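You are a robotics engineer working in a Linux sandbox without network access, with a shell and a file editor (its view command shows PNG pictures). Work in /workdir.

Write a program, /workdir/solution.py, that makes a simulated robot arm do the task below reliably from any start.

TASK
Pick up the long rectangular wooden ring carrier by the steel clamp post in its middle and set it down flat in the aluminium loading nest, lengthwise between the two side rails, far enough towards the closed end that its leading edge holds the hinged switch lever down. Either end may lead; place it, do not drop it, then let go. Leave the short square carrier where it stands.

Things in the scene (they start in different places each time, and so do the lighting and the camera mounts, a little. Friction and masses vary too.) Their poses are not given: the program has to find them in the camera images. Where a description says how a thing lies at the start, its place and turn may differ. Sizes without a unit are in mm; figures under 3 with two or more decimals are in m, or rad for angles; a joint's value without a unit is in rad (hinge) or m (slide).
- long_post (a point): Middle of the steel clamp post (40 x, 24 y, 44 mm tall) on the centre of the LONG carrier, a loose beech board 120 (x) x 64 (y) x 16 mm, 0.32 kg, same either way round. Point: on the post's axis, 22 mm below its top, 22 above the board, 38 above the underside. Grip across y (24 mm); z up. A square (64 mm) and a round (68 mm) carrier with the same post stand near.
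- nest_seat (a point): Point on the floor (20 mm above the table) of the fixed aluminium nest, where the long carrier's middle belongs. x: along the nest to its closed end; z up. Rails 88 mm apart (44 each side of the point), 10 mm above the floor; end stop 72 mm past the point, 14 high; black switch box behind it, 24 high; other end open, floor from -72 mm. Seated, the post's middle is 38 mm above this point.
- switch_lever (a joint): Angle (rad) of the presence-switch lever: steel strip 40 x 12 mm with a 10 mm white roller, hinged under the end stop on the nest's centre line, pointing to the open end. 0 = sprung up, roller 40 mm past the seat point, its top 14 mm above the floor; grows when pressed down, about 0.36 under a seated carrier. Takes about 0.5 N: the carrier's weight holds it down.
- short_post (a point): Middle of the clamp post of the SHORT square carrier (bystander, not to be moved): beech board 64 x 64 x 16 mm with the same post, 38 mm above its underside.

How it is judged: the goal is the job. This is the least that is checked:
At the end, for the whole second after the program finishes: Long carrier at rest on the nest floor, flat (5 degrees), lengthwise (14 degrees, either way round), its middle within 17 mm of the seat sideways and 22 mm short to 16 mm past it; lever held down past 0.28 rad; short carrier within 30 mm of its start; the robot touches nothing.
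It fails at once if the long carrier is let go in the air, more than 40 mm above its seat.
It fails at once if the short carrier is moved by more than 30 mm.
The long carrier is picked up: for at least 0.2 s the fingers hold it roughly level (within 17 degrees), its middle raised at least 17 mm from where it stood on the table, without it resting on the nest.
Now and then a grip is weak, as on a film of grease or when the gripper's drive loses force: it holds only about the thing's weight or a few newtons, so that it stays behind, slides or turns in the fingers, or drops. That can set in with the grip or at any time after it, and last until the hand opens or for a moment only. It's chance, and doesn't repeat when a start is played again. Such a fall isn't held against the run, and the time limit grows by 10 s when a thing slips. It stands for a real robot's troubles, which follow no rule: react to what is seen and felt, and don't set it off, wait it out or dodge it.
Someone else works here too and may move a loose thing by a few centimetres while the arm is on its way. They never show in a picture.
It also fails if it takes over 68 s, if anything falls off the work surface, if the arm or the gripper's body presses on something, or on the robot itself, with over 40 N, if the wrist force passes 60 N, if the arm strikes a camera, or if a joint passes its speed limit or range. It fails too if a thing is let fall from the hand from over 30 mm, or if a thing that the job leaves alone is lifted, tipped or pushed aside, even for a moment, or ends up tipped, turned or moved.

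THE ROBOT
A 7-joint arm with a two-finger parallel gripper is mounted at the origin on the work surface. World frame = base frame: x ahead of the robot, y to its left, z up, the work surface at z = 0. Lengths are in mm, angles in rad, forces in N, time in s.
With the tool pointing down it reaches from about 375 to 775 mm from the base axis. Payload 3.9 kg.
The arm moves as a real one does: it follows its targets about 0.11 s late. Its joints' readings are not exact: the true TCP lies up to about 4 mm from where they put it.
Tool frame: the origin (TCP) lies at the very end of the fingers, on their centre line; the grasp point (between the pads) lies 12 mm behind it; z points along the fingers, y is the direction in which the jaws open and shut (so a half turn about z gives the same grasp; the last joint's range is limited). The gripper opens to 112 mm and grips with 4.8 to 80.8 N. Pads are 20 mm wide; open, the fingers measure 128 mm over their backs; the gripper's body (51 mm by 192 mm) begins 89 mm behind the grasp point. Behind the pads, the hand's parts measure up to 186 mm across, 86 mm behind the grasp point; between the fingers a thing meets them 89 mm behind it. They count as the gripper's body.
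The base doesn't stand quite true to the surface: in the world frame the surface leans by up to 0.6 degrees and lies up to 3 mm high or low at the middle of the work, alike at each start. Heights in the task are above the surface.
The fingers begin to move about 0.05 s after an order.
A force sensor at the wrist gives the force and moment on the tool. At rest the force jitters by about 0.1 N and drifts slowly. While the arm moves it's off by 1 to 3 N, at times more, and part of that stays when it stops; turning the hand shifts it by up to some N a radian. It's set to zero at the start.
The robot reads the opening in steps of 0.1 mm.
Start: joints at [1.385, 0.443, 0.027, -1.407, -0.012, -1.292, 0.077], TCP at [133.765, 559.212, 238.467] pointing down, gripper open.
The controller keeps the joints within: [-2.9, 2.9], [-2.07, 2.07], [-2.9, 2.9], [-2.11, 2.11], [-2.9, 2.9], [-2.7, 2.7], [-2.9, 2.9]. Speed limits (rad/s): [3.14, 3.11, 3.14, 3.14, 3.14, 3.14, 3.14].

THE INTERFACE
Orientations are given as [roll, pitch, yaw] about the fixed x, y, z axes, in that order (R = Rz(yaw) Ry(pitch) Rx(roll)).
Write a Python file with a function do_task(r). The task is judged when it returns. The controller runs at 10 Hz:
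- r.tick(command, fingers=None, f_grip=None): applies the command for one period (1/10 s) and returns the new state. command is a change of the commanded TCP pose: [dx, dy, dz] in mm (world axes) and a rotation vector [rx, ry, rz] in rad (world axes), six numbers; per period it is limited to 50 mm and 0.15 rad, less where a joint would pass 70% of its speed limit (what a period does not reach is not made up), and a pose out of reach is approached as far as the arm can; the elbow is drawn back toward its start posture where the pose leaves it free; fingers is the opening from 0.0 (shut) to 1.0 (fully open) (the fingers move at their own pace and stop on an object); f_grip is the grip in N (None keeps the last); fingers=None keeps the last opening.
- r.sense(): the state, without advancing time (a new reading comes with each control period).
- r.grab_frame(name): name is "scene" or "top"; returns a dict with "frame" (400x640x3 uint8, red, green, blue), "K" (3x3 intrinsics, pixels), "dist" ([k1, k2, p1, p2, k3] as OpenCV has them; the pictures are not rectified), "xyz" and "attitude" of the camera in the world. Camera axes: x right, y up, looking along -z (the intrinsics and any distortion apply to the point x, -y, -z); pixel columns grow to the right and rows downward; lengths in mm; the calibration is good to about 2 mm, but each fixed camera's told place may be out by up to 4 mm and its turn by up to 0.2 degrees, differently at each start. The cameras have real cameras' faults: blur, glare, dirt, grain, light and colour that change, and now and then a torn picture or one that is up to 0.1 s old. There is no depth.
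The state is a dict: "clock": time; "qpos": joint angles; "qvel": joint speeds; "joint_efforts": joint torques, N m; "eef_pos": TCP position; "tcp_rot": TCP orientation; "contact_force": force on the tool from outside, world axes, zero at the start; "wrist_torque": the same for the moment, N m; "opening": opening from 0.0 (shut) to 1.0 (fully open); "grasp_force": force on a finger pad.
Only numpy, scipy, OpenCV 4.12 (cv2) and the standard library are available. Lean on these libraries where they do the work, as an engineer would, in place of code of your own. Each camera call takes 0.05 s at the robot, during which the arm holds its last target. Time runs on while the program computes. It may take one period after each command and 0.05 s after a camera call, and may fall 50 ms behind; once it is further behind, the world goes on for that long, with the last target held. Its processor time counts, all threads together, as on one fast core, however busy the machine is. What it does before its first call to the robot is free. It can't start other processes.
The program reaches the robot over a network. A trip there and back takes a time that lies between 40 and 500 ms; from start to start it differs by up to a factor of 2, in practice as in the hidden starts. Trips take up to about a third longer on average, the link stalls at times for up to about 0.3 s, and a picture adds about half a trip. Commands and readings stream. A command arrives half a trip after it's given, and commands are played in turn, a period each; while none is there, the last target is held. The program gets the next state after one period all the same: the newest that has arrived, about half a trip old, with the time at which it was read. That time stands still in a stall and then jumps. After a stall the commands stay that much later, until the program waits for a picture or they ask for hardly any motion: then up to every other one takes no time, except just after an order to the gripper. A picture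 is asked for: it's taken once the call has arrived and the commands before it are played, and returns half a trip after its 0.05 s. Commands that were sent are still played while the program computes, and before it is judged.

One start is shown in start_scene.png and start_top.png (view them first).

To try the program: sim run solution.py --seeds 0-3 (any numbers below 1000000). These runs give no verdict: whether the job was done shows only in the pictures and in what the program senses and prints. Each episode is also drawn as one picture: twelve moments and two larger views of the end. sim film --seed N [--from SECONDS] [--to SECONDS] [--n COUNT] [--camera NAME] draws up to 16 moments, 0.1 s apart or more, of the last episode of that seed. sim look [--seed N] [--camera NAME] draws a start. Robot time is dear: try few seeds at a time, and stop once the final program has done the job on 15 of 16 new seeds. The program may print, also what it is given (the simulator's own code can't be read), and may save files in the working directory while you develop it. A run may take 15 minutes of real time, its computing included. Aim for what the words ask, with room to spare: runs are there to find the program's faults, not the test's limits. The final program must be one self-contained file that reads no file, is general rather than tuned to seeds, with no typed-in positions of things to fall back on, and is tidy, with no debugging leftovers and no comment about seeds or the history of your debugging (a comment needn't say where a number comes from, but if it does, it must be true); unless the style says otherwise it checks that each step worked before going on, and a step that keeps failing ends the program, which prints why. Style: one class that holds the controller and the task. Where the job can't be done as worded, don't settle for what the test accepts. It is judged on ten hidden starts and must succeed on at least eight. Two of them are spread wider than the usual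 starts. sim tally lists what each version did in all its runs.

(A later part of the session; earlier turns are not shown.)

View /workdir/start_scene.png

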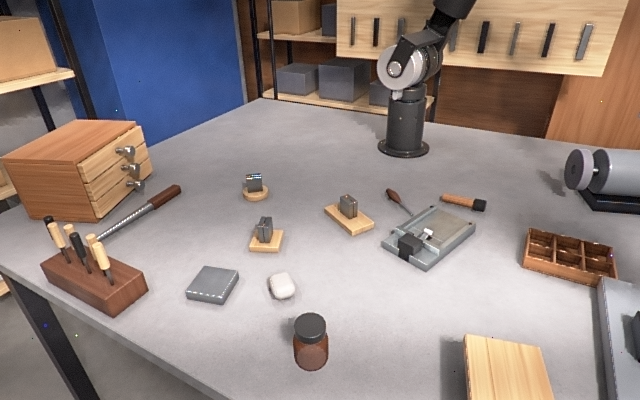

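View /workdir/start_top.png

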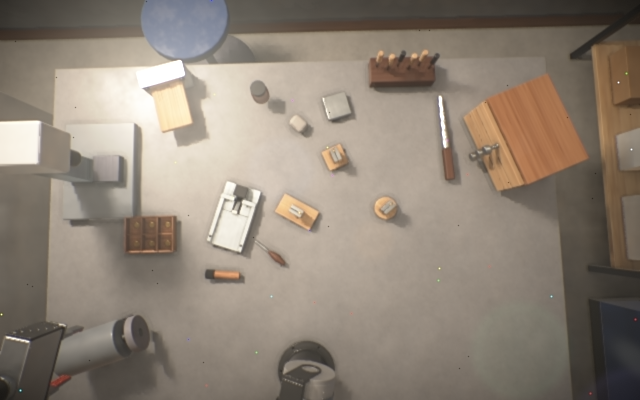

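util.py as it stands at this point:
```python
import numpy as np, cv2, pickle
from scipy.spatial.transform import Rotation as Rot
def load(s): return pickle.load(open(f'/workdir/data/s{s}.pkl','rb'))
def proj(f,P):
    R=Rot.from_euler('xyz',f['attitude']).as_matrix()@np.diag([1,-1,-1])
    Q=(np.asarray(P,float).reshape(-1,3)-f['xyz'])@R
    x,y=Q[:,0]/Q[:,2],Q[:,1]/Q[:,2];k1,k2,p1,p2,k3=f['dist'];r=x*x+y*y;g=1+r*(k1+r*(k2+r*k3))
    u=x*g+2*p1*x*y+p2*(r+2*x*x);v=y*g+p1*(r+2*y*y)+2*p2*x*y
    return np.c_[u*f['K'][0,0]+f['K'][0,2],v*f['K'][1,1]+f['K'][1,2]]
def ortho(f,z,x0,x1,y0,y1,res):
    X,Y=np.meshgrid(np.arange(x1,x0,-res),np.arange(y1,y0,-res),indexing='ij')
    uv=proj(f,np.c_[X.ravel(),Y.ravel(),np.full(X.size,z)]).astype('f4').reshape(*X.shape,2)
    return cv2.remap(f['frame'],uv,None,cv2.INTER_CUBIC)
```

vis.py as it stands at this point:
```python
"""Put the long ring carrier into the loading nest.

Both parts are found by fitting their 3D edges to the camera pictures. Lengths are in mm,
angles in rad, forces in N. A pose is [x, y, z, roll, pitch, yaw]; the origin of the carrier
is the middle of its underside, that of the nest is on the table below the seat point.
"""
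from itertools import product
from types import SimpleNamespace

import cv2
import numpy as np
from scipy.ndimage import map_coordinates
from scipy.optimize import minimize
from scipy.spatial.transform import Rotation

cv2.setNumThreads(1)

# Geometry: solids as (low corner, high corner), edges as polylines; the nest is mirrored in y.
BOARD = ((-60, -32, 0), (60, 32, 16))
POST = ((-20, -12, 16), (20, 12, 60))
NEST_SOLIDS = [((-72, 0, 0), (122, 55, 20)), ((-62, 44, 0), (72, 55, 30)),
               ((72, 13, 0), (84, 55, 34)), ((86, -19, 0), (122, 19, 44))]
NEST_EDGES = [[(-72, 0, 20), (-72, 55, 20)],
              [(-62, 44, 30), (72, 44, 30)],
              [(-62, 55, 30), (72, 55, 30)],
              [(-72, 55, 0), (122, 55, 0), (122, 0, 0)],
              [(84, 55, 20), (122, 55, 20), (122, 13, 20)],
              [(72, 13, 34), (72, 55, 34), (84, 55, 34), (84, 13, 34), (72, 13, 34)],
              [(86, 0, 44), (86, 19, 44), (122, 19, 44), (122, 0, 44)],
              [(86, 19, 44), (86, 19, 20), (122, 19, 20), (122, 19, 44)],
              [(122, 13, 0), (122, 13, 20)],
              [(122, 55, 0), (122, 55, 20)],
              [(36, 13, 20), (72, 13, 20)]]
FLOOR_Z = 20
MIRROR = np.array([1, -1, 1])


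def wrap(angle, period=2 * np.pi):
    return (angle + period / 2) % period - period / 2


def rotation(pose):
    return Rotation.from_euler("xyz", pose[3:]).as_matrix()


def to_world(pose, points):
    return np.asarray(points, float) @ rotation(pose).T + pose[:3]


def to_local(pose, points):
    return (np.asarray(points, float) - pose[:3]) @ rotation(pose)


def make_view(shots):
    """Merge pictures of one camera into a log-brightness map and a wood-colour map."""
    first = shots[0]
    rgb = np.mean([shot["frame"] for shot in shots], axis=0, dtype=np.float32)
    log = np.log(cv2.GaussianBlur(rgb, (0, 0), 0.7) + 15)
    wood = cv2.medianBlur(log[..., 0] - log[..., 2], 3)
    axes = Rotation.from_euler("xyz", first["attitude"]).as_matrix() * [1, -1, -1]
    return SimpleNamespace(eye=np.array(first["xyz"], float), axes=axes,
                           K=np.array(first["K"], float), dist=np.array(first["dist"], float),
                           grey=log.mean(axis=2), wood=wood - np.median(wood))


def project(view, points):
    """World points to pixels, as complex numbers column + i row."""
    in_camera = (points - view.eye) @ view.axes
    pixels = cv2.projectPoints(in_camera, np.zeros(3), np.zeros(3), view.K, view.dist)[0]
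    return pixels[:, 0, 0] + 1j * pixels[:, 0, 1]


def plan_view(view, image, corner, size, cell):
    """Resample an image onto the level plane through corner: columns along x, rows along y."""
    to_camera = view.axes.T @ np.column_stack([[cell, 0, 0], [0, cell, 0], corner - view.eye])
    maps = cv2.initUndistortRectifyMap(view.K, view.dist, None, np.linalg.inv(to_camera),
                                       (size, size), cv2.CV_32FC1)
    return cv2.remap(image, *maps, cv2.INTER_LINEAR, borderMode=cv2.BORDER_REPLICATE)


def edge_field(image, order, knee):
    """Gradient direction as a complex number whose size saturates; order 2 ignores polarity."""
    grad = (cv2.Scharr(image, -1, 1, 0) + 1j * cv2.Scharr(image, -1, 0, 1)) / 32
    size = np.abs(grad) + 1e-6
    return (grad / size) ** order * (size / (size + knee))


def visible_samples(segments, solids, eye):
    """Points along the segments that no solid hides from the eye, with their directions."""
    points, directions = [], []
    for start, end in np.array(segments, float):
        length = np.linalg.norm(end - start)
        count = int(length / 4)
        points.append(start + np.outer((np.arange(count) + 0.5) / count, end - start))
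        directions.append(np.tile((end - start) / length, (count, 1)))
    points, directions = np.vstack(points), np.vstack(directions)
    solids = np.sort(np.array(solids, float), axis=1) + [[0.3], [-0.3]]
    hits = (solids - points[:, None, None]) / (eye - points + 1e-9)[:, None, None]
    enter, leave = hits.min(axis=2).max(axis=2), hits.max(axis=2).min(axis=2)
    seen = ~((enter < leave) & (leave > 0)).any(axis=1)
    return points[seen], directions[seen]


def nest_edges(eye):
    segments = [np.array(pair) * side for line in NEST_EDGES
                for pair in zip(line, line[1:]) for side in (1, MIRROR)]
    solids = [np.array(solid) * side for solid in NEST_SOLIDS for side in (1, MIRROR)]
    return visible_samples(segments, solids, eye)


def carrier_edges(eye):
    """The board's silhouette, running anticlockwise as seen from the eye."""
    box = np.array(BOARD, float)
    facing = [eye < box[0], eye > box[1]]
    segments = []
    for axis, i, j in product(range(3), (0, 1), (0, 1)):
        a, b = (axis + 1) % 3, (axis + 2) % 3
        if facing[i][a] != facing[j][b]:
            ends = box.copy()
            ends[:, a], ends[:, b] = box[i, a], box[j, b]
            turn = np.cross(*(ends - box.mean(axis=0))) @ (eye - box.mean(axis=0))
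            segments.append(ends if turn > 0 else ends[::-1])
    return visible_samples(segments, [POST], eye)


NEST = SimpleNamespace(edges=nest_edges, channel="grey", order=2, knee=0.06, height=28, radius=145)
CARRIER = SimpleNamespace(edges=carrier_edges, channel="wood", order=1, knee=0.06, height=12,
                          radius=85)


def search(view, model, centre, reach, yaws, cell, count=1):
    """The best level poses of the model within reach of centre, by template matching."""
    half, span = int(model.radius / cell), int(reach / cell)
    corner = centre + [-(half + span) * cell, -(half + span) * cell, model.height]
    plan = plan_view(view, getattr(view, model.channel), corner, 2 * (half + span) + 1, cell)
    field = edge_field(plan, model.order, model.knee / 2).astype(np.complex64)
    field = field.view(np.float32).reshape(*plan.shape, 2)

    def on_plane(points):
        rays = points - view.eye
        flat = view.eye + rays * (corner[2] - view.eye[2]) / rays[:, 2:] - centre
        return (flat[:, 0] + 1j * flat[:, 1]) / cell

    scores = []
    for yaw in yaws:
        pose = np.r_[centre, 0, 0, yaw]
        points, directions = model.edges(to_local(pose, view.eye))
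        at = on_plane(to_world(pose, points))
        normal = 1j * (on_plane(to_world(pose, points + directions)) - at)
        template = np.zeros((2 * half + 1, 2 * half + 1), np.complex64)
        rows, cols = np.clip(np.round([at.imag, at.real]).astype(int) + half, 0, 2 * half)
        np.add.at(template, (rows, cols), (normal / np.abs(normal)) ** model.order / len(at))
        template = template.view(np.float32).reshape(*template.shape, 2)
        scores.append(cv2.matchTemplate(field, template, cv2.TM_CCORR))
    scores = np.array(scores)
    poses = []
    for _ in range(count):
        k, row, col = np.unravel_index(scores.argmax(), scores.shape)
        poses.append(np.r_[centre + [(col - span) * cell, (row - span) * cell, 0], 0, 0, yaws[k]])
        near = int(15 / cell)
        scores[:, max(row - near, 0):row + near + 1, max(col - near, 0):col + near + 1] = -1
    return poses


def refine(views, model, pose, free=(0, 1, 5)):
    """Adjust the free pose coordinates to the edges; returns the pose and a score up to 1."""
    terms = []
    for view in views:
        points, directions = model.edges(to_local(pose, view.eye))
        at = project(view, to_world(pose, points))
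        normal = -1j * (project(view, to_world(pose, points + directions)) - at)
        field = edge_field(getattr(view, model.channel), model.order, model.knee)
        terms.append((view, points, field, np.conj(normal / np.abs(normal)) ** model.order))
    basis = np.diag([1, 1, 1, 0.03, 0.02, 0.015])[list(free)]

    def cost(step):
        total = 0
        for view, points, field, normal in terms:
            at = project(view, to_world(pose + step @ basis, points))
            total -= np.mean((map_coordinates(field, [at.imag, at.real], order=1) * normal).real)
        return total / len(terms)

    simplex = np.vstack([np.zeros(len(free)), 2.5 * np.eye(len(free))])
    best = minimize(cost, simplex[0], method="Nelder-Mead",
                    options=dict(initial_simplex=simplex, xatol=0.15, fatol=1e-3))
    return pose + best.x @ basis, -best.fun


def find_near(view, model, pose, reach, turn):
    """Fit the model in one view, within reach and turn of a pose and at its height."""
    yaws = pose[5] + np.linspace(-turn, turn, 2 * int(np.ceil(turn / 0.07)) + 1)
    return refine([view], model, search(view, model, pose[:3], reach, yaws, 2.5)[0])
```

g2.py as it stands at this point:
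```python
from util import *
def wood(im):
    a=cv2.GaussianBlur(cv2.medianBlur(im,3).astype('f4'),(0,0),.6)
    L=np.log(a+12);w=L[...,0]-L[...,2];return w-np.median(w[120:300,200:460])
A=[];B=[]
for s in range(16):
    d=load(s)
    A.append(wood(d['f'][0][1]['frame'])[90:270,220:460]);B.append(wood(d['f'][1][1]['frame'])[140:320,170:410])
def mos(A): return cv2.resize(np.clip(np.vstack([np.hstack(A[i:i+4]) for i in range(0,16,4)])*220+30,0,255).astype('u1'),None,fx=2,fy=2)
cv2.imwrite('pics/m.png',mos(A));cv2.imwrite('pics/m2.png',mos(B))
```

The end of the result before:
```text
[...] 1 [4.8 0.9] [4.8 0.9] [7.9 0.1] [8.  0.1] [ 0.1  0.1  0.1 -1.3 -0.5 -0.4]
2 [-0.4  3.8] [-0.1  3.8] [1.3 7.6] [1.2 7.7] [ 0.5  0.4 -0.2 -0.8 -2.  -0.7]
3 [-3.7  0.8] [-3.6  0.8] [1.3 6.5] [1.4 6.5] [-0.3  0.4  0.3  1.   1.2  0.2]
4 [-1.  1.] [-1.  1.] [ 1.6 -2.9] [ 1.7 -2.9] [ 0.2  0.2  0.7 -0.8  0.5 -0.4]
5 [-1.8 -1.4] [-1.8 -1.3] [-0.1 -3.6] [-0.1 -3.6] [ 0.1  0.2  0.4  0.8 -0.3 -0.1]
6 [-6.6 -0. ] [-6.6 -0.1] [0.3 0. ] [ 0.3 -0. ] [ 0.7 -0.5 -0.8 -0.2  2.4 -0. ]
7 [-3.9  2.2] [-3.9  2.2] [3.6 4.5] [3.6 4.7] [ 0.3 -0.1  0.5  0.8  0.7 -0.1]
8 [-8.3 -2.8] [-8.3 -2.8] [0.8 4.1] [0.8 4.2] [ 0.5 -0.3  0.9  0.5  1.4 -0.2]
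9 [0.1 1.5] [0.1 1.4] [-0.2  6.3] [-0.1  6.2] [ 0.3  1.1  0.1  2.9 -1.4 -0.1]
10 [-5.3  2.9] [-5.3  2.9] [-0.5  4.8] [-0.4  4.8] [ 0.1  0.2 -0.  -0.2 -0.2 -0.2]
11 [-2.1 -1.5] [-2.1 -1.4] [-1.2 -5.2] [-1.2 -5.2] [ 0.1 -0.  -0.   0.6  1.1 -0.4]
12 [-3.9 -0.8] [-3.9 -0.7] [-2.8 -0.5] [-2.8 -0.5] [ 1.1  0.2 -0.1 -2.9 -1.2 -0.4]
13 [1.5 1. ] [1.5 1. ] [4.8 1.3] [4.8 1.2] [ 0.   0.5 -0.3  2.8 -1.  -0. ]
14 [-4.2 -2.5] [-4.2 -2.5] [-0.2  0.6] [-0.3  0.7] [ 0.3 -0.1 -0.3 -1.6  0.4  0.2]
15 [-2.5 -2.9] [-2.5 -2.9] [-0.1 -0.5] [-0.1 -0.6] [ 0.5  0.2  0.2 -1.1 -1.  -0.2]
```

```bash
cd /workdir; python3 - <<'E'
v=open('vis.py').read()
head=v[:v.index('def search(')]
head=head.replace('from scipy.ndimage import map_coordinates\n','')
head=head.replace('''MIRROR = np.array([1, -1, 1])
''','''MIRROR = np.array([1, -1, 1])

# Vision
CAMERAS = ("top", "scene")
MAP_CENTRE, MAP_REACH, MAP_CELL = np.array([500.0, 0, 0]), 500, 4   # covers the arm's work area
MIN_SCORE = 0.22            # edge score below which a part counts as not seen
LEVEL = 0.1                 # a measured tilt below this counts as level

# Motion
PERIOD = 0.1
FREE_SPEED, CARRY_SPEED, NEAR_SPEED, TURN_SPEED = 400, 220, 110, 1.1   # peaks, per second
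GRASP_Z = 27                # fingertips above the carrier's underside when gripping
HOVER_Z = 88                # the same when looking before a grasp
CARRY_Z = 75                # underside above the table in transit: clears the other posts
ALIGN_GAP = 22              # underside above the nest floor while lining up: clears the end stop
SEAT_TOLERANCE = 8          # the rails and the end stop leave 12
MAX_OPENING, OPENING, POST_WIDTH = 112, 66, 24
GRIP_FORCE, TOUCH_FORCE, LEVELLING_FORCE, BUMP_FORCE = 25, 5, 14, 20
ATTEMPTS = 5
''')
head=head.replace('''def make_view(shots):
    """Merge pictures of one camera into a log-brightness map and a wood-colour map."""
    first = shots[0]
    rgb = np.mean([shot["frame"] for shot in shots], axis=0, dtype=np.float32)
    log = np.log(cv2.GaussianBlur(rgb, (0, 0), 0.7) + 15)
''','''def tilt(pose):
    return np.hypot(pose[3], pose[4])


def raised(pose, height):
    return pose + [0, 0, height, 0, 0, 0]


def facing_out(pose):
    """Of a pose and its half turn, the one that keeps the last joint near mid range."""
    azimuth = np.arctan2(pose[1], pose[0])
    yaw = azimuth + wrap(pose[5] - azimuth, np.pi)
    return np.r_[pose[:3], pose[3:5] * np.cos(yaw - pose[5]), yaw]


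def make_view(shot, shift=0.0):
    """A picture as a log-brightness map and a wood-colour map, with its camera moved by shift."""
    log = np.log(cv2.GaussianBlur(shot["frame"].astype(np.float32), (0, 0), 0.7) + 15)
''').replace('first["','shot["').replace('''eye=np.array(shot["xyz"], float), axes''','''eye=np.array(shot["xyz"], float) + shift, axes''').replace('wood=wood - np.median(wood))','wood=wood - np.median(wood), fields={})')
a=head.index('def plan_view');b=head.index('def edge_field')
head=head[:a]+'''def plan_view(view, channel, height):
    """The work area's level plane at a height, seen in one map: columns along x, rows along y."""
    corner = MAP_CENTRE + [-MAP_REACH, -MAP_REACH, height]
    rays = np.column_stack([[MAP_CELL, 0, 0], [0, MAP_CELL, 0], corner - view.eye])
    size = 2 * MAP_REACH // MAP_CELL + 1
    maps = cv2.initUndistortRectifyMap(view.K, view.dist, None, np.linalg.inv(view.axes.T @ rays),
                                       (size, size), cv2.CV_32FC1)
    return cv2.remap(getattr(view, channel), *maps, cv2.INTER_LINEAR,
                     borderMode=cv2.BORDER_REPLICATE)


def plan_points(height=0):
    """The world point of every cell of a plan view."""
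    ticks = np.arange(-MAP_REACH, MAP_REACH + 1, MAP_CELL)
    return MAP_CENTRE + np.stack(np.broadcast_arrays(ticks, ticks[:, None], height), axis=-1)


def at_height(view, points, height):
    """Points slid along their lines of sight to a height."""
    rays = points - view.eye
    return view.eye + rays * (height - view.eye[2]) / rays[..., 2:]


def two_channels(values):
    return np.dstack([values.real, values.imag]).astype(np.float32)


'''+head[b:]
head=head[:head.index('NEST = Simple')]
open('head.txt','w').write(head)
E
cat > tail.txt <<'E'
NEST = SimpleNamespace(name="nest", edges=nest_edges, channel="grey", order=2,
                       height=28, radius=148, period=2 * np.pi)
CARRIER = SimpleNamespace(name="long carrier", edges=carrier_edges, channel="wood", order=1,
                          height=12, radius=84, period=np.pi)


def candidates(view, model, count=5):
    """Likely poses of a part on the table, by matching edge templates all over the work area."""
    field = two_channels(edge_field(plan_view(view, model.channel, model.height), model.order, 0.03))
    half = model.radius // MAP_CELL
    field = cv2.copyMakeBorder(field, half, half, half, half, cv2.BORDER_CONSTANT)
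    yaws = np.arange(0, model.period, 0.09)
    scores = []
    for yaw in yaws:
        pose = np.r_[MAP_CENTRE, 0, 0, yaw]
        points, directions = model.edges(to_local(pose, view.eye))
        at, ahead = [(at_height(view, to_world(pose, p), model.height) - MAP_CENTRE) @ [1, 1j, 0]
                     for p in (points, points + directions)]
        normal = 1j * (ahead - at) / np.abs(ahead - at)
        template = np.zeros((2 * half + 1, 2 * half + 1), complex)
        cells = np.round(np.array([at.imag, at.real]) / MAP_CELL).astype(int) + half
        np.add.at(template, tuple(cells), normal ** model.order / len(at))
        scores.append(cv2.matchTemplate(field, two_channels(template), cv2.TM_CCORR))
    best, best_yaw, places = np.max(scores, axis=0), yaws[np.argmax(scores, axis=0)], plan_points()
    best[np.abs(np.linalg.norm(places, axis=-1) - 575) > 260] = -1
    poses = []
    for _ in range(count):
        cell = np.unravel_index(best.argmax(), best.shape)
        poses.append(np.r_[places[cell], 0, 0, best_yaw[cell]])
        best[np.linalg.norm(places - places[cell], axis=-1) < 25] = -1
    return poses


def edge_scorer(views, model, pose):
    """A function that scores small changes of a pose (one per row) by the edges it finds, to 1."""
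    terms = []
    for view in views:
        if model.name not in view.fields:
            field = edge_field(getattr(view, model.channel), model.order, 0.06)
            view.fields[model.name] = two_channels(field)
        points, directions = model.edges(to_local(pose, view.eye))
        at = project(view, to_world(pose, points))
        normal = -1j * (project(view, to_world(pose, points + directions)) - at)
        slopes = np.array([(project(view, to_world(pose + step, points)) - at) / 1e-3
                           for step in 1e-3 * np.eye(6)])
        weights = two_channels((normal / np.abs(normal)) ** model.order / len(at))
        terms.append((view.fields[model.name], at, slopes, weights.ravel()))

    def score(changes):
        return np.mean([cv2.remap(field, two_channels(at + changes @ slopes), None, cv2.INTER_LINEAR)
                        .reshape(len(changes), -1) @ weights
                        for field, at, slopes, weights in terms], axis=0)
    return score


def fit(views, model, starts, reach, free=(0, 1, 5)):
    """Best pose and its score: a grid within reach (x, y, z) of each start, then a local polish."""
    axes = [np.linspace(-r, r, 2 * int(np.ceil(r / 2.5)) + 1) for r in reach]
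    grid = np.stack(np.meshgrid(*axes, 0, 0, 0), axis=-1).reshape(-1, 6)
    scores = np.array([edge_scorer(views, model, start)(grid) for start in starts])
    start, cell = np.unravel_index(scores.argmax(), scores.shape)
    pose = starts[start] + grid[cell]
    score = edge_scorer(views, model, pose)
    basis = np.diag([1, 1, 1, 0.03, 0.02, 0.015])[list(free)]
    simplex = np.vstack([np.zeros(len(free)), 2 * np.eye(len(free))])
    best = minimize(lambda step: -score(step[None] @ basis)[0], simplex[0], method="Nelder-Mead",
                    options=dict(initial_simplex=simplex, xatol=0.15, fatol=1e-3))
    return pose + best.x @ basis, -best.fun


def fit_on_table(views, model, guess):
    """Fit a part standing on the table in each camera and merge the two lines of sight.

    The result also holds the shift of each camera that makes it agree with the merged pose.
    """
    top, top_score = fit(views[:1], model, [guess], (5, 5, 0))
    scene, scene_score = fit(views[1:], model, [top], (25, 20, 0), free=(0, 1))
    rows, values = [np.array([[0, 0, 1]])], [[0]]
    for view, pose in zip(views, (top, scene)):
        ray = pose[:3] - view.eye
        rows.append(np.eye(3) - np.outer(ray, ray) / (ray @ ray))
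        values.append(rows[-1] @ pose[:3])
    place = np.linalg.lstsq(np.vstack(rows), np.concatenate(values), rcond=None)[0]
    return SimpleNamespace(pose=np.r_[place, top[3:]], score=np.sqrt(max(top_score * scene_score, 0)),
                           shifts=dict(zip(CAMERAS, (place - top[:3], place - scene[:3]))))


def fit_on_nest(views, guess, shifts):
    """Fit a carrier that may lie at any height and tilt on the nest; views are already shifted."""
    place = at_height(views[0], guess[:3] + [0, 0, CARRIER.height], FLOOR_Z + CARRIER.height)
    starts = [np.r_[place[:2], FLOOR_Z, roll, pitch, guess[5]]
              for roll, pitch in product((-0.4, -0.2, 0, 0.2, 0.4), (-0.3, -0.15, 0, 0.15, 0.3))]
    pose, score = fit(views, CARRIER, starts, (10, 10, 22), free=range(6))
    return SimpleNamespace(pose=pose, score=score, shifts=shifts)


def clearance_map(view, own_parts):
    """Distance from each plan cell to the nearest thing outside the (pose, solid) pairs given."""
    grey = cv2.GaussianBlur(plan_view(view, "grey", 20), (0, 0), 1)
    busy = (plan_view(view, "wood", 20) > 0.25) | (np.abs(edge_field(grey, 1, 0.06)) > 0.5)
    for pose, (low, high) in own_parts:
        local = to_local(pose, plan_points(20))[..., :2]
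        busy &= ~((local > np.array(low[:2]) - 30) & (local < np.array(high[:2]) + 30)).all(axis=-1)
    busy = cv2.morphologyEx(busy.astype(np.uint8), cv2.MORPH_OPEN, np.ones((3, 3), np.uint8))
    return cv2.distanceTransform(1 - busy, cv2.DIST_L2, 5) * MAP_CELL


def carry_path(start, end, clearance):
    """A level curve that keeps away from other things, so that a slipping load would miss them."""
    u = np.linspace(0, 1, 40)[:, None]
    along = end[:2] - start[:2]
    side = np.r_[-along[1], along[0], 0, 0, 0, 0] / (np.linalg.norm(along) + 1e-6)

    def cost(path):
        cols, rows = np.round((path[:, :2] - MAP_CENTRE[:2] + MAP_REACH) / MAP_CELL).astype(int).T
        room = clearance.take(rows * len(clearance) + cols, mode="clip")
        overreach = np.abs(np.linalg.norm(path[:, :2], axis=1) - 560) - 160
        weight = 1 + (np.maximum(75 - room, 0) / 12) ** 2 + (np.maximum(overreach, 0) / 5) ** 2
        return np.linalg.norm(np.diff(path[:, :2], axis=0), axis=1) @ weight[1:]

    return min((start + u * (end - start) + 3 * u * (1 - u) * (a * (1 - u) + b * u) * side
                for a, b in product(range(-240, 241, 40), repeat=2)), key=cost)


def swing_path(high, low):
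    """An arc round the base that keeps the first pose's height and radius until late."""
    u = np.linspace(0, 1, 60)
    path = high + np.outer(u, low - high)
    first, last = complex(*high[:2]), complex(*low[:2])
    radius = abs(first) + (abs(last) - abs(first)) * u ** 3
    azimuth = np.angle(first) + (np.angle(last) - np.angle(first)) * u
    path[:, 0], path[:, 1] = radius * np.cos(azimuth), radius * np.sin(azimuth)
    path[:, 2] = high[2] + (low[2] - high[2]) * u ** 5
    return path


class NestLoader:
    """Arm controller and task. Hand poses have zero roll and pitch with the fingers down.

    A step that did not work raises RuntimeError with the reason; run() then starts a new attempt.
    """

    def __init__(self, robot):
        self.robot = robot
        self.state = robot.sense()
        self.home = self.measured_pose()
        self.target = self.home.copy()
        self.holding = False
        self.nest = None
        self.carrier = None         # None whenever it has to be searched for
        self.clearance = None

    # Arm and gripper

    def measured_pose(self):
        upright = Rotation.from_euler("xyz", self.state["tcp_rot"]) * Rotation.from_euler("x", np.pi)
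        return np.r_[self.state["eef_pos"], upright.as_euler("xyz")]

    def opening(self):
        return self.state["opening"] * MAX_OPENING

    def step(self, target, **gripper):
        """Command a hand pose for one period, watching the grip."""
        turn = Rotation.from_matrix(rotation(target) @ rotation(self.target).T).as_rotvec()
        self.state = self.robot.tick(np.r_[target[:3] - self.target[:3], turn], **gripper)
        self.target = np.array(target)
        if self.holding and self.opening() < POST_WIDTH - 8:
            self.holding = False
            raise RuntimeError("the carrier slipped out of the fingers")

    def wait_until(self, done, timeout):
        deadline = self.state["clock"] + timeout
        while not done() and self.state["clock"] < deadline:
            self.step(self.target)
        return done()

    def arrived(self):
        error = self.measured_pose() - self.target
        return (np.linalg.norm(error[:3]) < 2 and np.abs(wrap(error[3:])).max() < 0.015
                and np.abs(self.state["qvel"]).max() < 0.06)

    def follow(self, path, speed):
        """Run along a list of poses with a smooth start and stop; back off from any bump."""
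        steps = np.diff(path, axis=0)
        times = np.r_[0, np.cumsum(np.maximum(np.linalg.norm(steps[:, :3], axis=1) / speed,
                                              np.linalg.norm(steps[:, 3:], axis=1) / TURN_SPEED))]
        u = np.linspace(0, 1, int(1.5 * times[-1] / PERIOD) + 4)[1:]
        force = np.linalg.norm(self.state["contact_force"])
        for t in times[-1] * u * u * (3 - 2 * u):
            self.step(np.array([np.interp(t, times, column) for column in np.transpose(path)]))
            if np.linalg.norm(self.state["contact_force"]) > force + BUMP_FORCE:
                self.step(np.r_[self.state["eef_pos"], self.target[3:]])
                raise RuntimeError("the hand bumped into something")
        return self.wait_until(self.arrived, 2.0)

    def move(self, goal, speed=NEAR_SPEED, path=None):
        """Move to a hand pose, in a line unless a path is given, and check that it got there."""
        if self.follow([self.target, goal] if path is None else path, speed):
            return
        here = self.measured_pose()
        self.target = np.r_[here[:3], goal[3:] + wrap(here[3:] - goal[3:])]
        if not self.follow([self.target, goal], NEAR_SPEED):
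            raise RuntimeError("the arm did not reach its target")

    def open_hand(self):
        self.holding = False
        self.step(self.target, fingers=OPENING / MAX_OPENING, f_grip=GRIP_FORCE)
        if not self.wait_until(lambda: self.opening() > OPENING - 4, 2.5):
            raise RuntimeError("the fingers did not open")

    def close_hand(self):
        self.step(self.target, fingers=0.0, f_grip=GRIP_FORCE)
        self.holding = self.wait_until(lambda: self.state["grasp_force"] > GRIP_FORCE / 2
                                       and abs(self.opening() - POST_WIDTH) < 3, 2.0)
        if not self.holding:
            raise RuntimeError(f"no firm grip on the post (opening {self.opening():.0f} mm, "
                               f"{self.state['grasp_force']:.0f} N)")

    def lower_to_contact(self, gap, force):
        """Lower the load by about gap until it is felt to rest; returns the distance gone.

        The target never leads the measured height by much, which bounds the contact force
        however late the readings come.
        """
        start, hanging = self.state["eef_pos"][2], self.state["contact_force"][2]
        deadline = self.state["clock"] + 6 + gap / 2
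        while self.state["contact_force"][2] - hanging < force:
            height = self.state["eef_pos"][2]
            left = gap - (start - height)
            if left < -25 or self.state["clock"] > deadline:
                raise RuntimeError("found no support under the carrier")
            lead = 3.0 if left > 4 else 1.5
            self.step(raised(self.target, np.clip(height - lead - self.target[2], -1.2, 0)))
        self.step(raised(self.target, self.state["eef_pos"][2] - self.target[2]))
        return start - self.target[2]

    # Looking

    def look(self, cameras=CAMERAS, shifts=None):
        views = [make_view(self.robot.grab_frame(name), shifts[name] if shifts else 0.0)
                 for name in cameras]
        self.state = self.robot.sense()
        return views

    def survey(self):
        """With the arm out of the way, find the nest, the long carrier and what else is about."""
        if np.linalg.norm(self.target - self.home) > 1:
            self.move(self.home, FREE_SPEED, swing_path(self.home, self.target)[::-1])
        shots = [self.robot.grab_frame(name) for name in CAMERAS]
        views = [make_view(shot) for shot in shots]

        def best(model, fits):
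            found = max(fits, key=lambda f: f.score)
            if found.score < MIN_SCORE:
                raise RuntimeError(f"cannot find the {model.name} standing upright")
            return found

        if self.nest is None:
            self.nest = best(NEST, [fit_on_table(views, NEST, g) for g in candidates(views[0], NEST)])
        shifts = self.nest.shifts
        shifted = [make_view(shot, shifts[name]) for name, shot in zip(CAMERAS, shots)]
        self.carrier = best(CARRIER, [fit_on_nest(shifted, guess, shifts) if self.near_nest(guess)
                                      else fit_on_table(views, CARRIER, guess)
                                      for guess in candidates(views[0], CARRIER)])
        self.clearance = clearance_map(views[0], [(self.carrier.pose, BOARD),
                                                  (self.nest.pose, NEST_FOOTPRINT)])

    def near_nest(self, pose):
        x, y, _ = to_local(self.nest.pose, pose[:3])
        return -130 < x < 180 and abs(y) < 110

    def carrier_moved(self):
        """Look at the carrier under the hand, update its pose and tell whether that changed."""
        old = self.carrier.pose
        starts = [old + [0, 0, 0, 0, 0, turn] for turn in np.linspace(-0.7, 0.7, 15)]
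        for _ in range(2):
            pose, score = fit(self.look(["scene"], self.carrier.shifts), CARRIER, starts, (65, 65, 0))
            if score > MIN_SCORE:
                moved = np.linalg.norm(pose[:2] - old[:2]) > 4 or abs(pose[5] - old[5]) > 0.12
                if moved:
                    self.carrier.pose = pose
                return moved
        self.carrier = None
        raise RuntimeError("lost sight of the carrier")

    def held_pose(self, cameras, shifts, slack):
        """Measure the carrier in the hand, allowing for its having slid down or swung."""
        for _ in range(2):
            views = self.look(cameras, shifts)
            hand = self.measured_pose()
            starts = [np.r_[to_world(np.r_[hand[:3], 0, pitch, hand[5]], [0, 0, -GRASP_Z - 12]),
                            0, pitch, hand[5]] for pitch in np.linspace(-0.6, 0.6, 9)]
            free = (0, 1, 2, 4) if len(views) > 1 else (2, 4)
            pose, score = fit(views, CARRIER, starts, (slack, slack, 22), free)
            if score > MIN_SCORE / 2:
                return pose
        raise RuntimeError("cannot see the carrier in the hand")

    def seat_error(self, pose):
        """Position (along, across, up) and turn of a carrier pose relative to its seat."""
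        return (to_local(self.nest.pose, pose[:3]) - [0, 0, FLOOR_Z],
                wrap(pose[5] - self.nest.pose[5], np.pi))

    # Task steps

    def hand_over_carrier(self, height):
        pose = facing_out(self.carrier.pose)
        if tilt(pose) < LEVEL:
            pose[3:5] = 0
        return np.r_[to_world(pose, [0, 0, height]), pose[3:]]

    def grasp(self):
        """Go to the post, following it if it is moved meanwhile, and grip it."""
        hover = self.hand_over_carrier(HOVER_Z)
        self.step(self.target, fingers=OPENING / MAX_OPENING, f_grip=GRIP_FORCE)
        if np.linalg.norm(self.target - self.home) < 1:
            self.move(hover, FREE_SPEED, swing_path(self.target, hover))
        for _ in range(4):
            if self.carrier_moved() or np.linalg.norm(self.target[:2] - hover[:2]) > 2:
                hover = self.hand_over_carrier(HOVER_Z)
                self.move(hover)
                continue
            self.move(self.hand_over_carrier(GRASP_Z))
            if not self.carrier_moved():
                self.close_hand()
                return
            self.move(hover)
        raise RuntimeError("the carrier keeps moving")

    def lift(self):
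        """Raise the carrier to transit height; if it slid on the way, put it back to grip anew."""
        on_table = not self.near_nest(self.carrier.pose)
        rest, shifts = self.carrier.pose, self.carrier.shifts
        if not on_table:
            self.carrier = None
        self.move(np.r_[self.target[:2], CARRY_Z + GRASP_Z, 0, 0, self.target[5]])
        pose = self.held_pose(["scene"], shifts, 0)
        if on_table and (pose[2] < CARRY_Z - 10 or tilt(pose) > 2.5 * LEVEL):
            self.descend(pose, rest[2] + 12)
            self.lower_to_contact(12 + 60 * np.sin(tilt(pose)), LEVELLING_FORCE)
            raise RuntimeError("the carrier slid in the fingers")
        self.carrier = None

    def descend(self, pose, height, shift=(0, 0)):
        """Bring the lowest edge of the carrier, now at pose, to a height, and shift it sideways."""
        lowest = pose[2] - 60 * np.sin(tilt(pose))
        if np.linalg.norm(shift) > 6:
            self.move(self.target + np.r_[shift, 0, 0, 0, 0])
            shift = (0, 0)
        self.move(self.target + np.r_[shift, height - lowest, 0, 0, 0])

    def carry(self):
        goal = facing_out(np.r_[self.nest.pose[:2], self.target[2], 0, 0, self.nest.pose[5]])
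        self.move(goal, CARRY_SPEED, carry_path(self.target, goal, self.clearance))

    def place(self):
        """Line the carrier up by sight, lower it by touch, and check that it is on the floor."""
        seat = raised(self.nest.pose, FLOOR_Z)
        pose = self.held_pose(CAMERAS, self.nest.shifts, 10)
        for _ in range(4):
            base = to_world(pose, [0, 0, GRASP_Z])
            self.descend(pose, seat[2] + ALIGN_GAP, seat[:2] - base[:2])
            pose = self.held_pose(CAMERAS, self.nest.shifts, 12)
            base = to_world(pose, [0, 0, GRASP_Z])
            if np.linalg.norm(seat[:2] - base[:2]) > 4:
                continue
            self.lower_to_contact(pose[2] - seat[2],
                                  TOUCH_FORCE if tilt(pose) < LEVEL / 2 else LEVELLING_FORCE)
            pose = self.held_pose(CAMERAS, self.nest.shifts, 12)
            if self.is_seated(pose):
                return
            self.move(raised(self.target, ALIGN_GAP))
            pose = self.held_pose(CAMERAS, self.nest.shifts, 12)
        raise RuntimeError("could not line the carrier up with the nest")

    def is_seated(self, pose):
        error, turn = self.seat_error(pose)
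        return (np.abs(error[:2]).max() < SEAT_TOLERANCE and error[2] < 5
                and abs(turn) < 0.12 and tilt(pose) < LEVEL)

    def withdraw(self):
        """Leave the carrier on whatever is under it and raise the empty hand clear."""
        if self.holding and self.state["contact_force"][2] < 0:
            self.lower_to_contact(self.target[2] - GRASP_Z, TOUCH_FORCE)
        self.open_hand()
        height = HOVER_Z + (2 * FLOOR_Z if self.near_nest(self.target) else 0)
        self.move(np.r_[self.target[:2], max(height, self.target[2]), 0, 0, self.target[5]])

    def confirm(self):
        """Check that the released carrier lies in its seat, where it covers the lever."""
        seat = raised(self.nest.pose, FLOOR_Z)
        for _ in range(2):
            pose, score = fit(self.look(CAMERAS, self.nest.shifts), CARRIER, [seat], (20, 20, 12),
                              free=(0, 1, 2, 4, 5))
            if score > MIN_SCORE / 2 and self.is_seated(pose):
                error, turn = self.seat_error(pose)
                print(f"Seated: {error[0]:+.1f} mm along, {error[1]:+.1f} mm across, "
                      f"{error[2]:+.1f} mm up, turned {np.degrees(turn):+.1f} deg, "
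                      f"tilted {np.degrees(tilt(pose)):.1f} deg.")
                return
        raise RuntimeError("the released carrier is not in its seat")

    def run(self):
        for attempt in range(1, ATTEMPTS + 1):
            try:
                if attempt > 1 and self.nest is not None:
                    self.withdraw()
                if self.carrier is None:
                    self.survey()
                self.grasp()
                self.lift()
                self.carry()
                self.place()
                self.open_hand()
                self.withdraw()
                self.confirm()
                return
            except RuntimeError as reason:
                print(f"Attempt {attempt} failed at {self.state['clock']:.1f} s: {reason}.")
        print(f"Giving up after {ATTEMPTS} attempts.")


def do_task(r):
    NestLoader(r).run()
E
sed -i 's/^FLOOR_Z = 20/NEST_FOOTPRINT = ((-72, -55), (122, 55))\nFLOOR_Z = 20/' head.txt
cat head.txt tail.txt > solution.py
cat > t3.py <<'E'
from solution import *
import util,time,pickle
np.set_printoptions(precision=2,suppress=True,linewidth=200)
A=[]
for s in range(16):
    d=util.load(s);V=[make_view(d['f'][k][1]) for k in(0,1)];t=time.process_time();o=[]
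    for m in(NEST,CARRIER):
        r=sorted([fit_on_table(V,m,g) for g in candidates(V[0],m)],key=lambda f:-f.score);o.append(r[0])
        print(s,r[0].pose[[0,1,2,5]],np.array([f.score for f in r if f is r[0] or np.abs(f.pose-r[0].pose).max()>3]),end=' | ')
    cl=clearance_map(V[0],[(o[1].pose,BOARD),(o[0].pose,NEST_FOOTPRINT)]);p=carry_path(o[1].pose,o[0].pose,cl)
    print(round(time.process_time()-t,2))
    im=cv2.cvtColor(np.clip(np.exp(plan_view(V[0],'grey',20))-15,0,255).astype('u1'),8);im[cl==0]=(0,0,255)
    im=cv2.resize(im,None,fx=2,fy=2);cv2.polylines(im,[((p[:,:2]-[0,-500])/2).astype('i4')],False,(0,255,0),2);A.append(im)
cv2.imwrite('pics/m.png',np.vstack([np.hstack(A[i:i+4]) for i in range(0,16,4)]))
E
python3 t3.py
```

View /workdir/pics/m.png

```text
0 [420.34 265.41  -2.94   0.32] [0.42 0.28 0.24 0.17 0.13] | 0 [524.64 -32.2   -1.42   2.53] [0.5  0.37 0.33 0.28 0.27] | 4.6
1 [543.91 281.18   1.74   5.94] [0.42 0.26 0.25 0.21 0.18] | 1 [ 696.36 -132.3     2.98    2.35] [0.55 0.39 0.37] | 3.41
2 [489.76 197.01  -0.07   5.99] [0.42 0.27 0.22 0.22 0.19] | 2 [674.97 -68.4    0.49   0.34] [0.53 0.41 0.34 0.33] | 3.7
3 [442.79 241.77  -1.41   0.06] [0.47 0.31 0.23 0.19 0.18] | 3 [ 568.19 -348.83    0.51    0.25] [0.52 0.35 0.34 0.32 0.26] | 3.21
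4 [570.34 252.47  -0.42   5.98] [0.42 0.25 0.21 0.19] | 4 [ 492.   -125.1     0.64    2.08] [0.57 0.36 0.35 0.34 0.26] | 3.57
5 [478.57 288.34  -0.67   6.13] [0.47 0.29 0.28 0.1 ] | 5 [ 618.07 -151.1    -0.05    0.52] [0.53 0.35 0.27 0.26] | 3.61
6 [479.13 288.31  -2.42   6.2 ] [0.43 0.3  0.25 0.22] | 6 [ 637.99 -172.18    0.09    2.73] [0.53 0.36 0.32 0.28 0.28] | 3.87
7 [444.03 259.42  -1.53   6.09] [0.46 0.32 0.31 0.22 0.19] | 7 [ 501.08 -356.3     1.33    2.78] [0.6  0.38 0.34 0.3  0.27] | 3.9
8 [506.7  311.63  -2.62   0.2 ] [0.46 0.36 0.29 0.16 0.15] | 8 [ 578.39 -259.89    0.34    1.92] [0.51 0.4  0.31 0.3  0.29] | 4.42
9 [483.27 302.45   0.01   0.19] [0.41 0.27 0.23 0.16 0.1 ] | 9 [ 551.97 -111.04   -0.07    0.94] [0.42 0.39 0.28 0.25 0.24] | 4.28
10 [517.98 154.15  -1.99   6.03] [0.45 0.27 0.24 0.21 0.19] | 10 [ 578.18 -221.12   -0.14    1.25] [0.6  0.41 0.38 0.32] | 4.33
11 [405.54 250.43  -0.85   5.95] [0.38 0.31 0.24 0.18] | 11 [ 375.67 -201.69   -0.45    2.2 ] [0.44 0.38 0.36 0.27 0.26] | 4.45
12 [615.22 169.06  -1.44   6.06] [0.47 0.29 0.28 0.26 0.12] | 12 [501.28  -4.62  -1.01   0.79] [0.52 0.34 0.3  0.3 ] | 4.56
13 [526.73 145.7    0.56   6.11] [0.47 0.31 0.3  0.25 0.23] | 13 [ 461.17 -144.73    1.81    0.48] [0.56 0.34 0.31 0.29 0.28] | 4.59
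14 [486.64 119.99  -1.62   0.26] [0.48 0.3  0.27 0.17 0.17] | 14 [598.91 -93.15  -0.08   1.46] [0.53 0.32 0.3  0.28 0.27] | 4.32
15 [493.42 171.54  -0.94   5.97] [0.47 0.31 0.25 0.23] | 15 [ 575.74 -169.06   -0.07    0.75] [0.54 0.33 0.31 0.28] | 4.07
```

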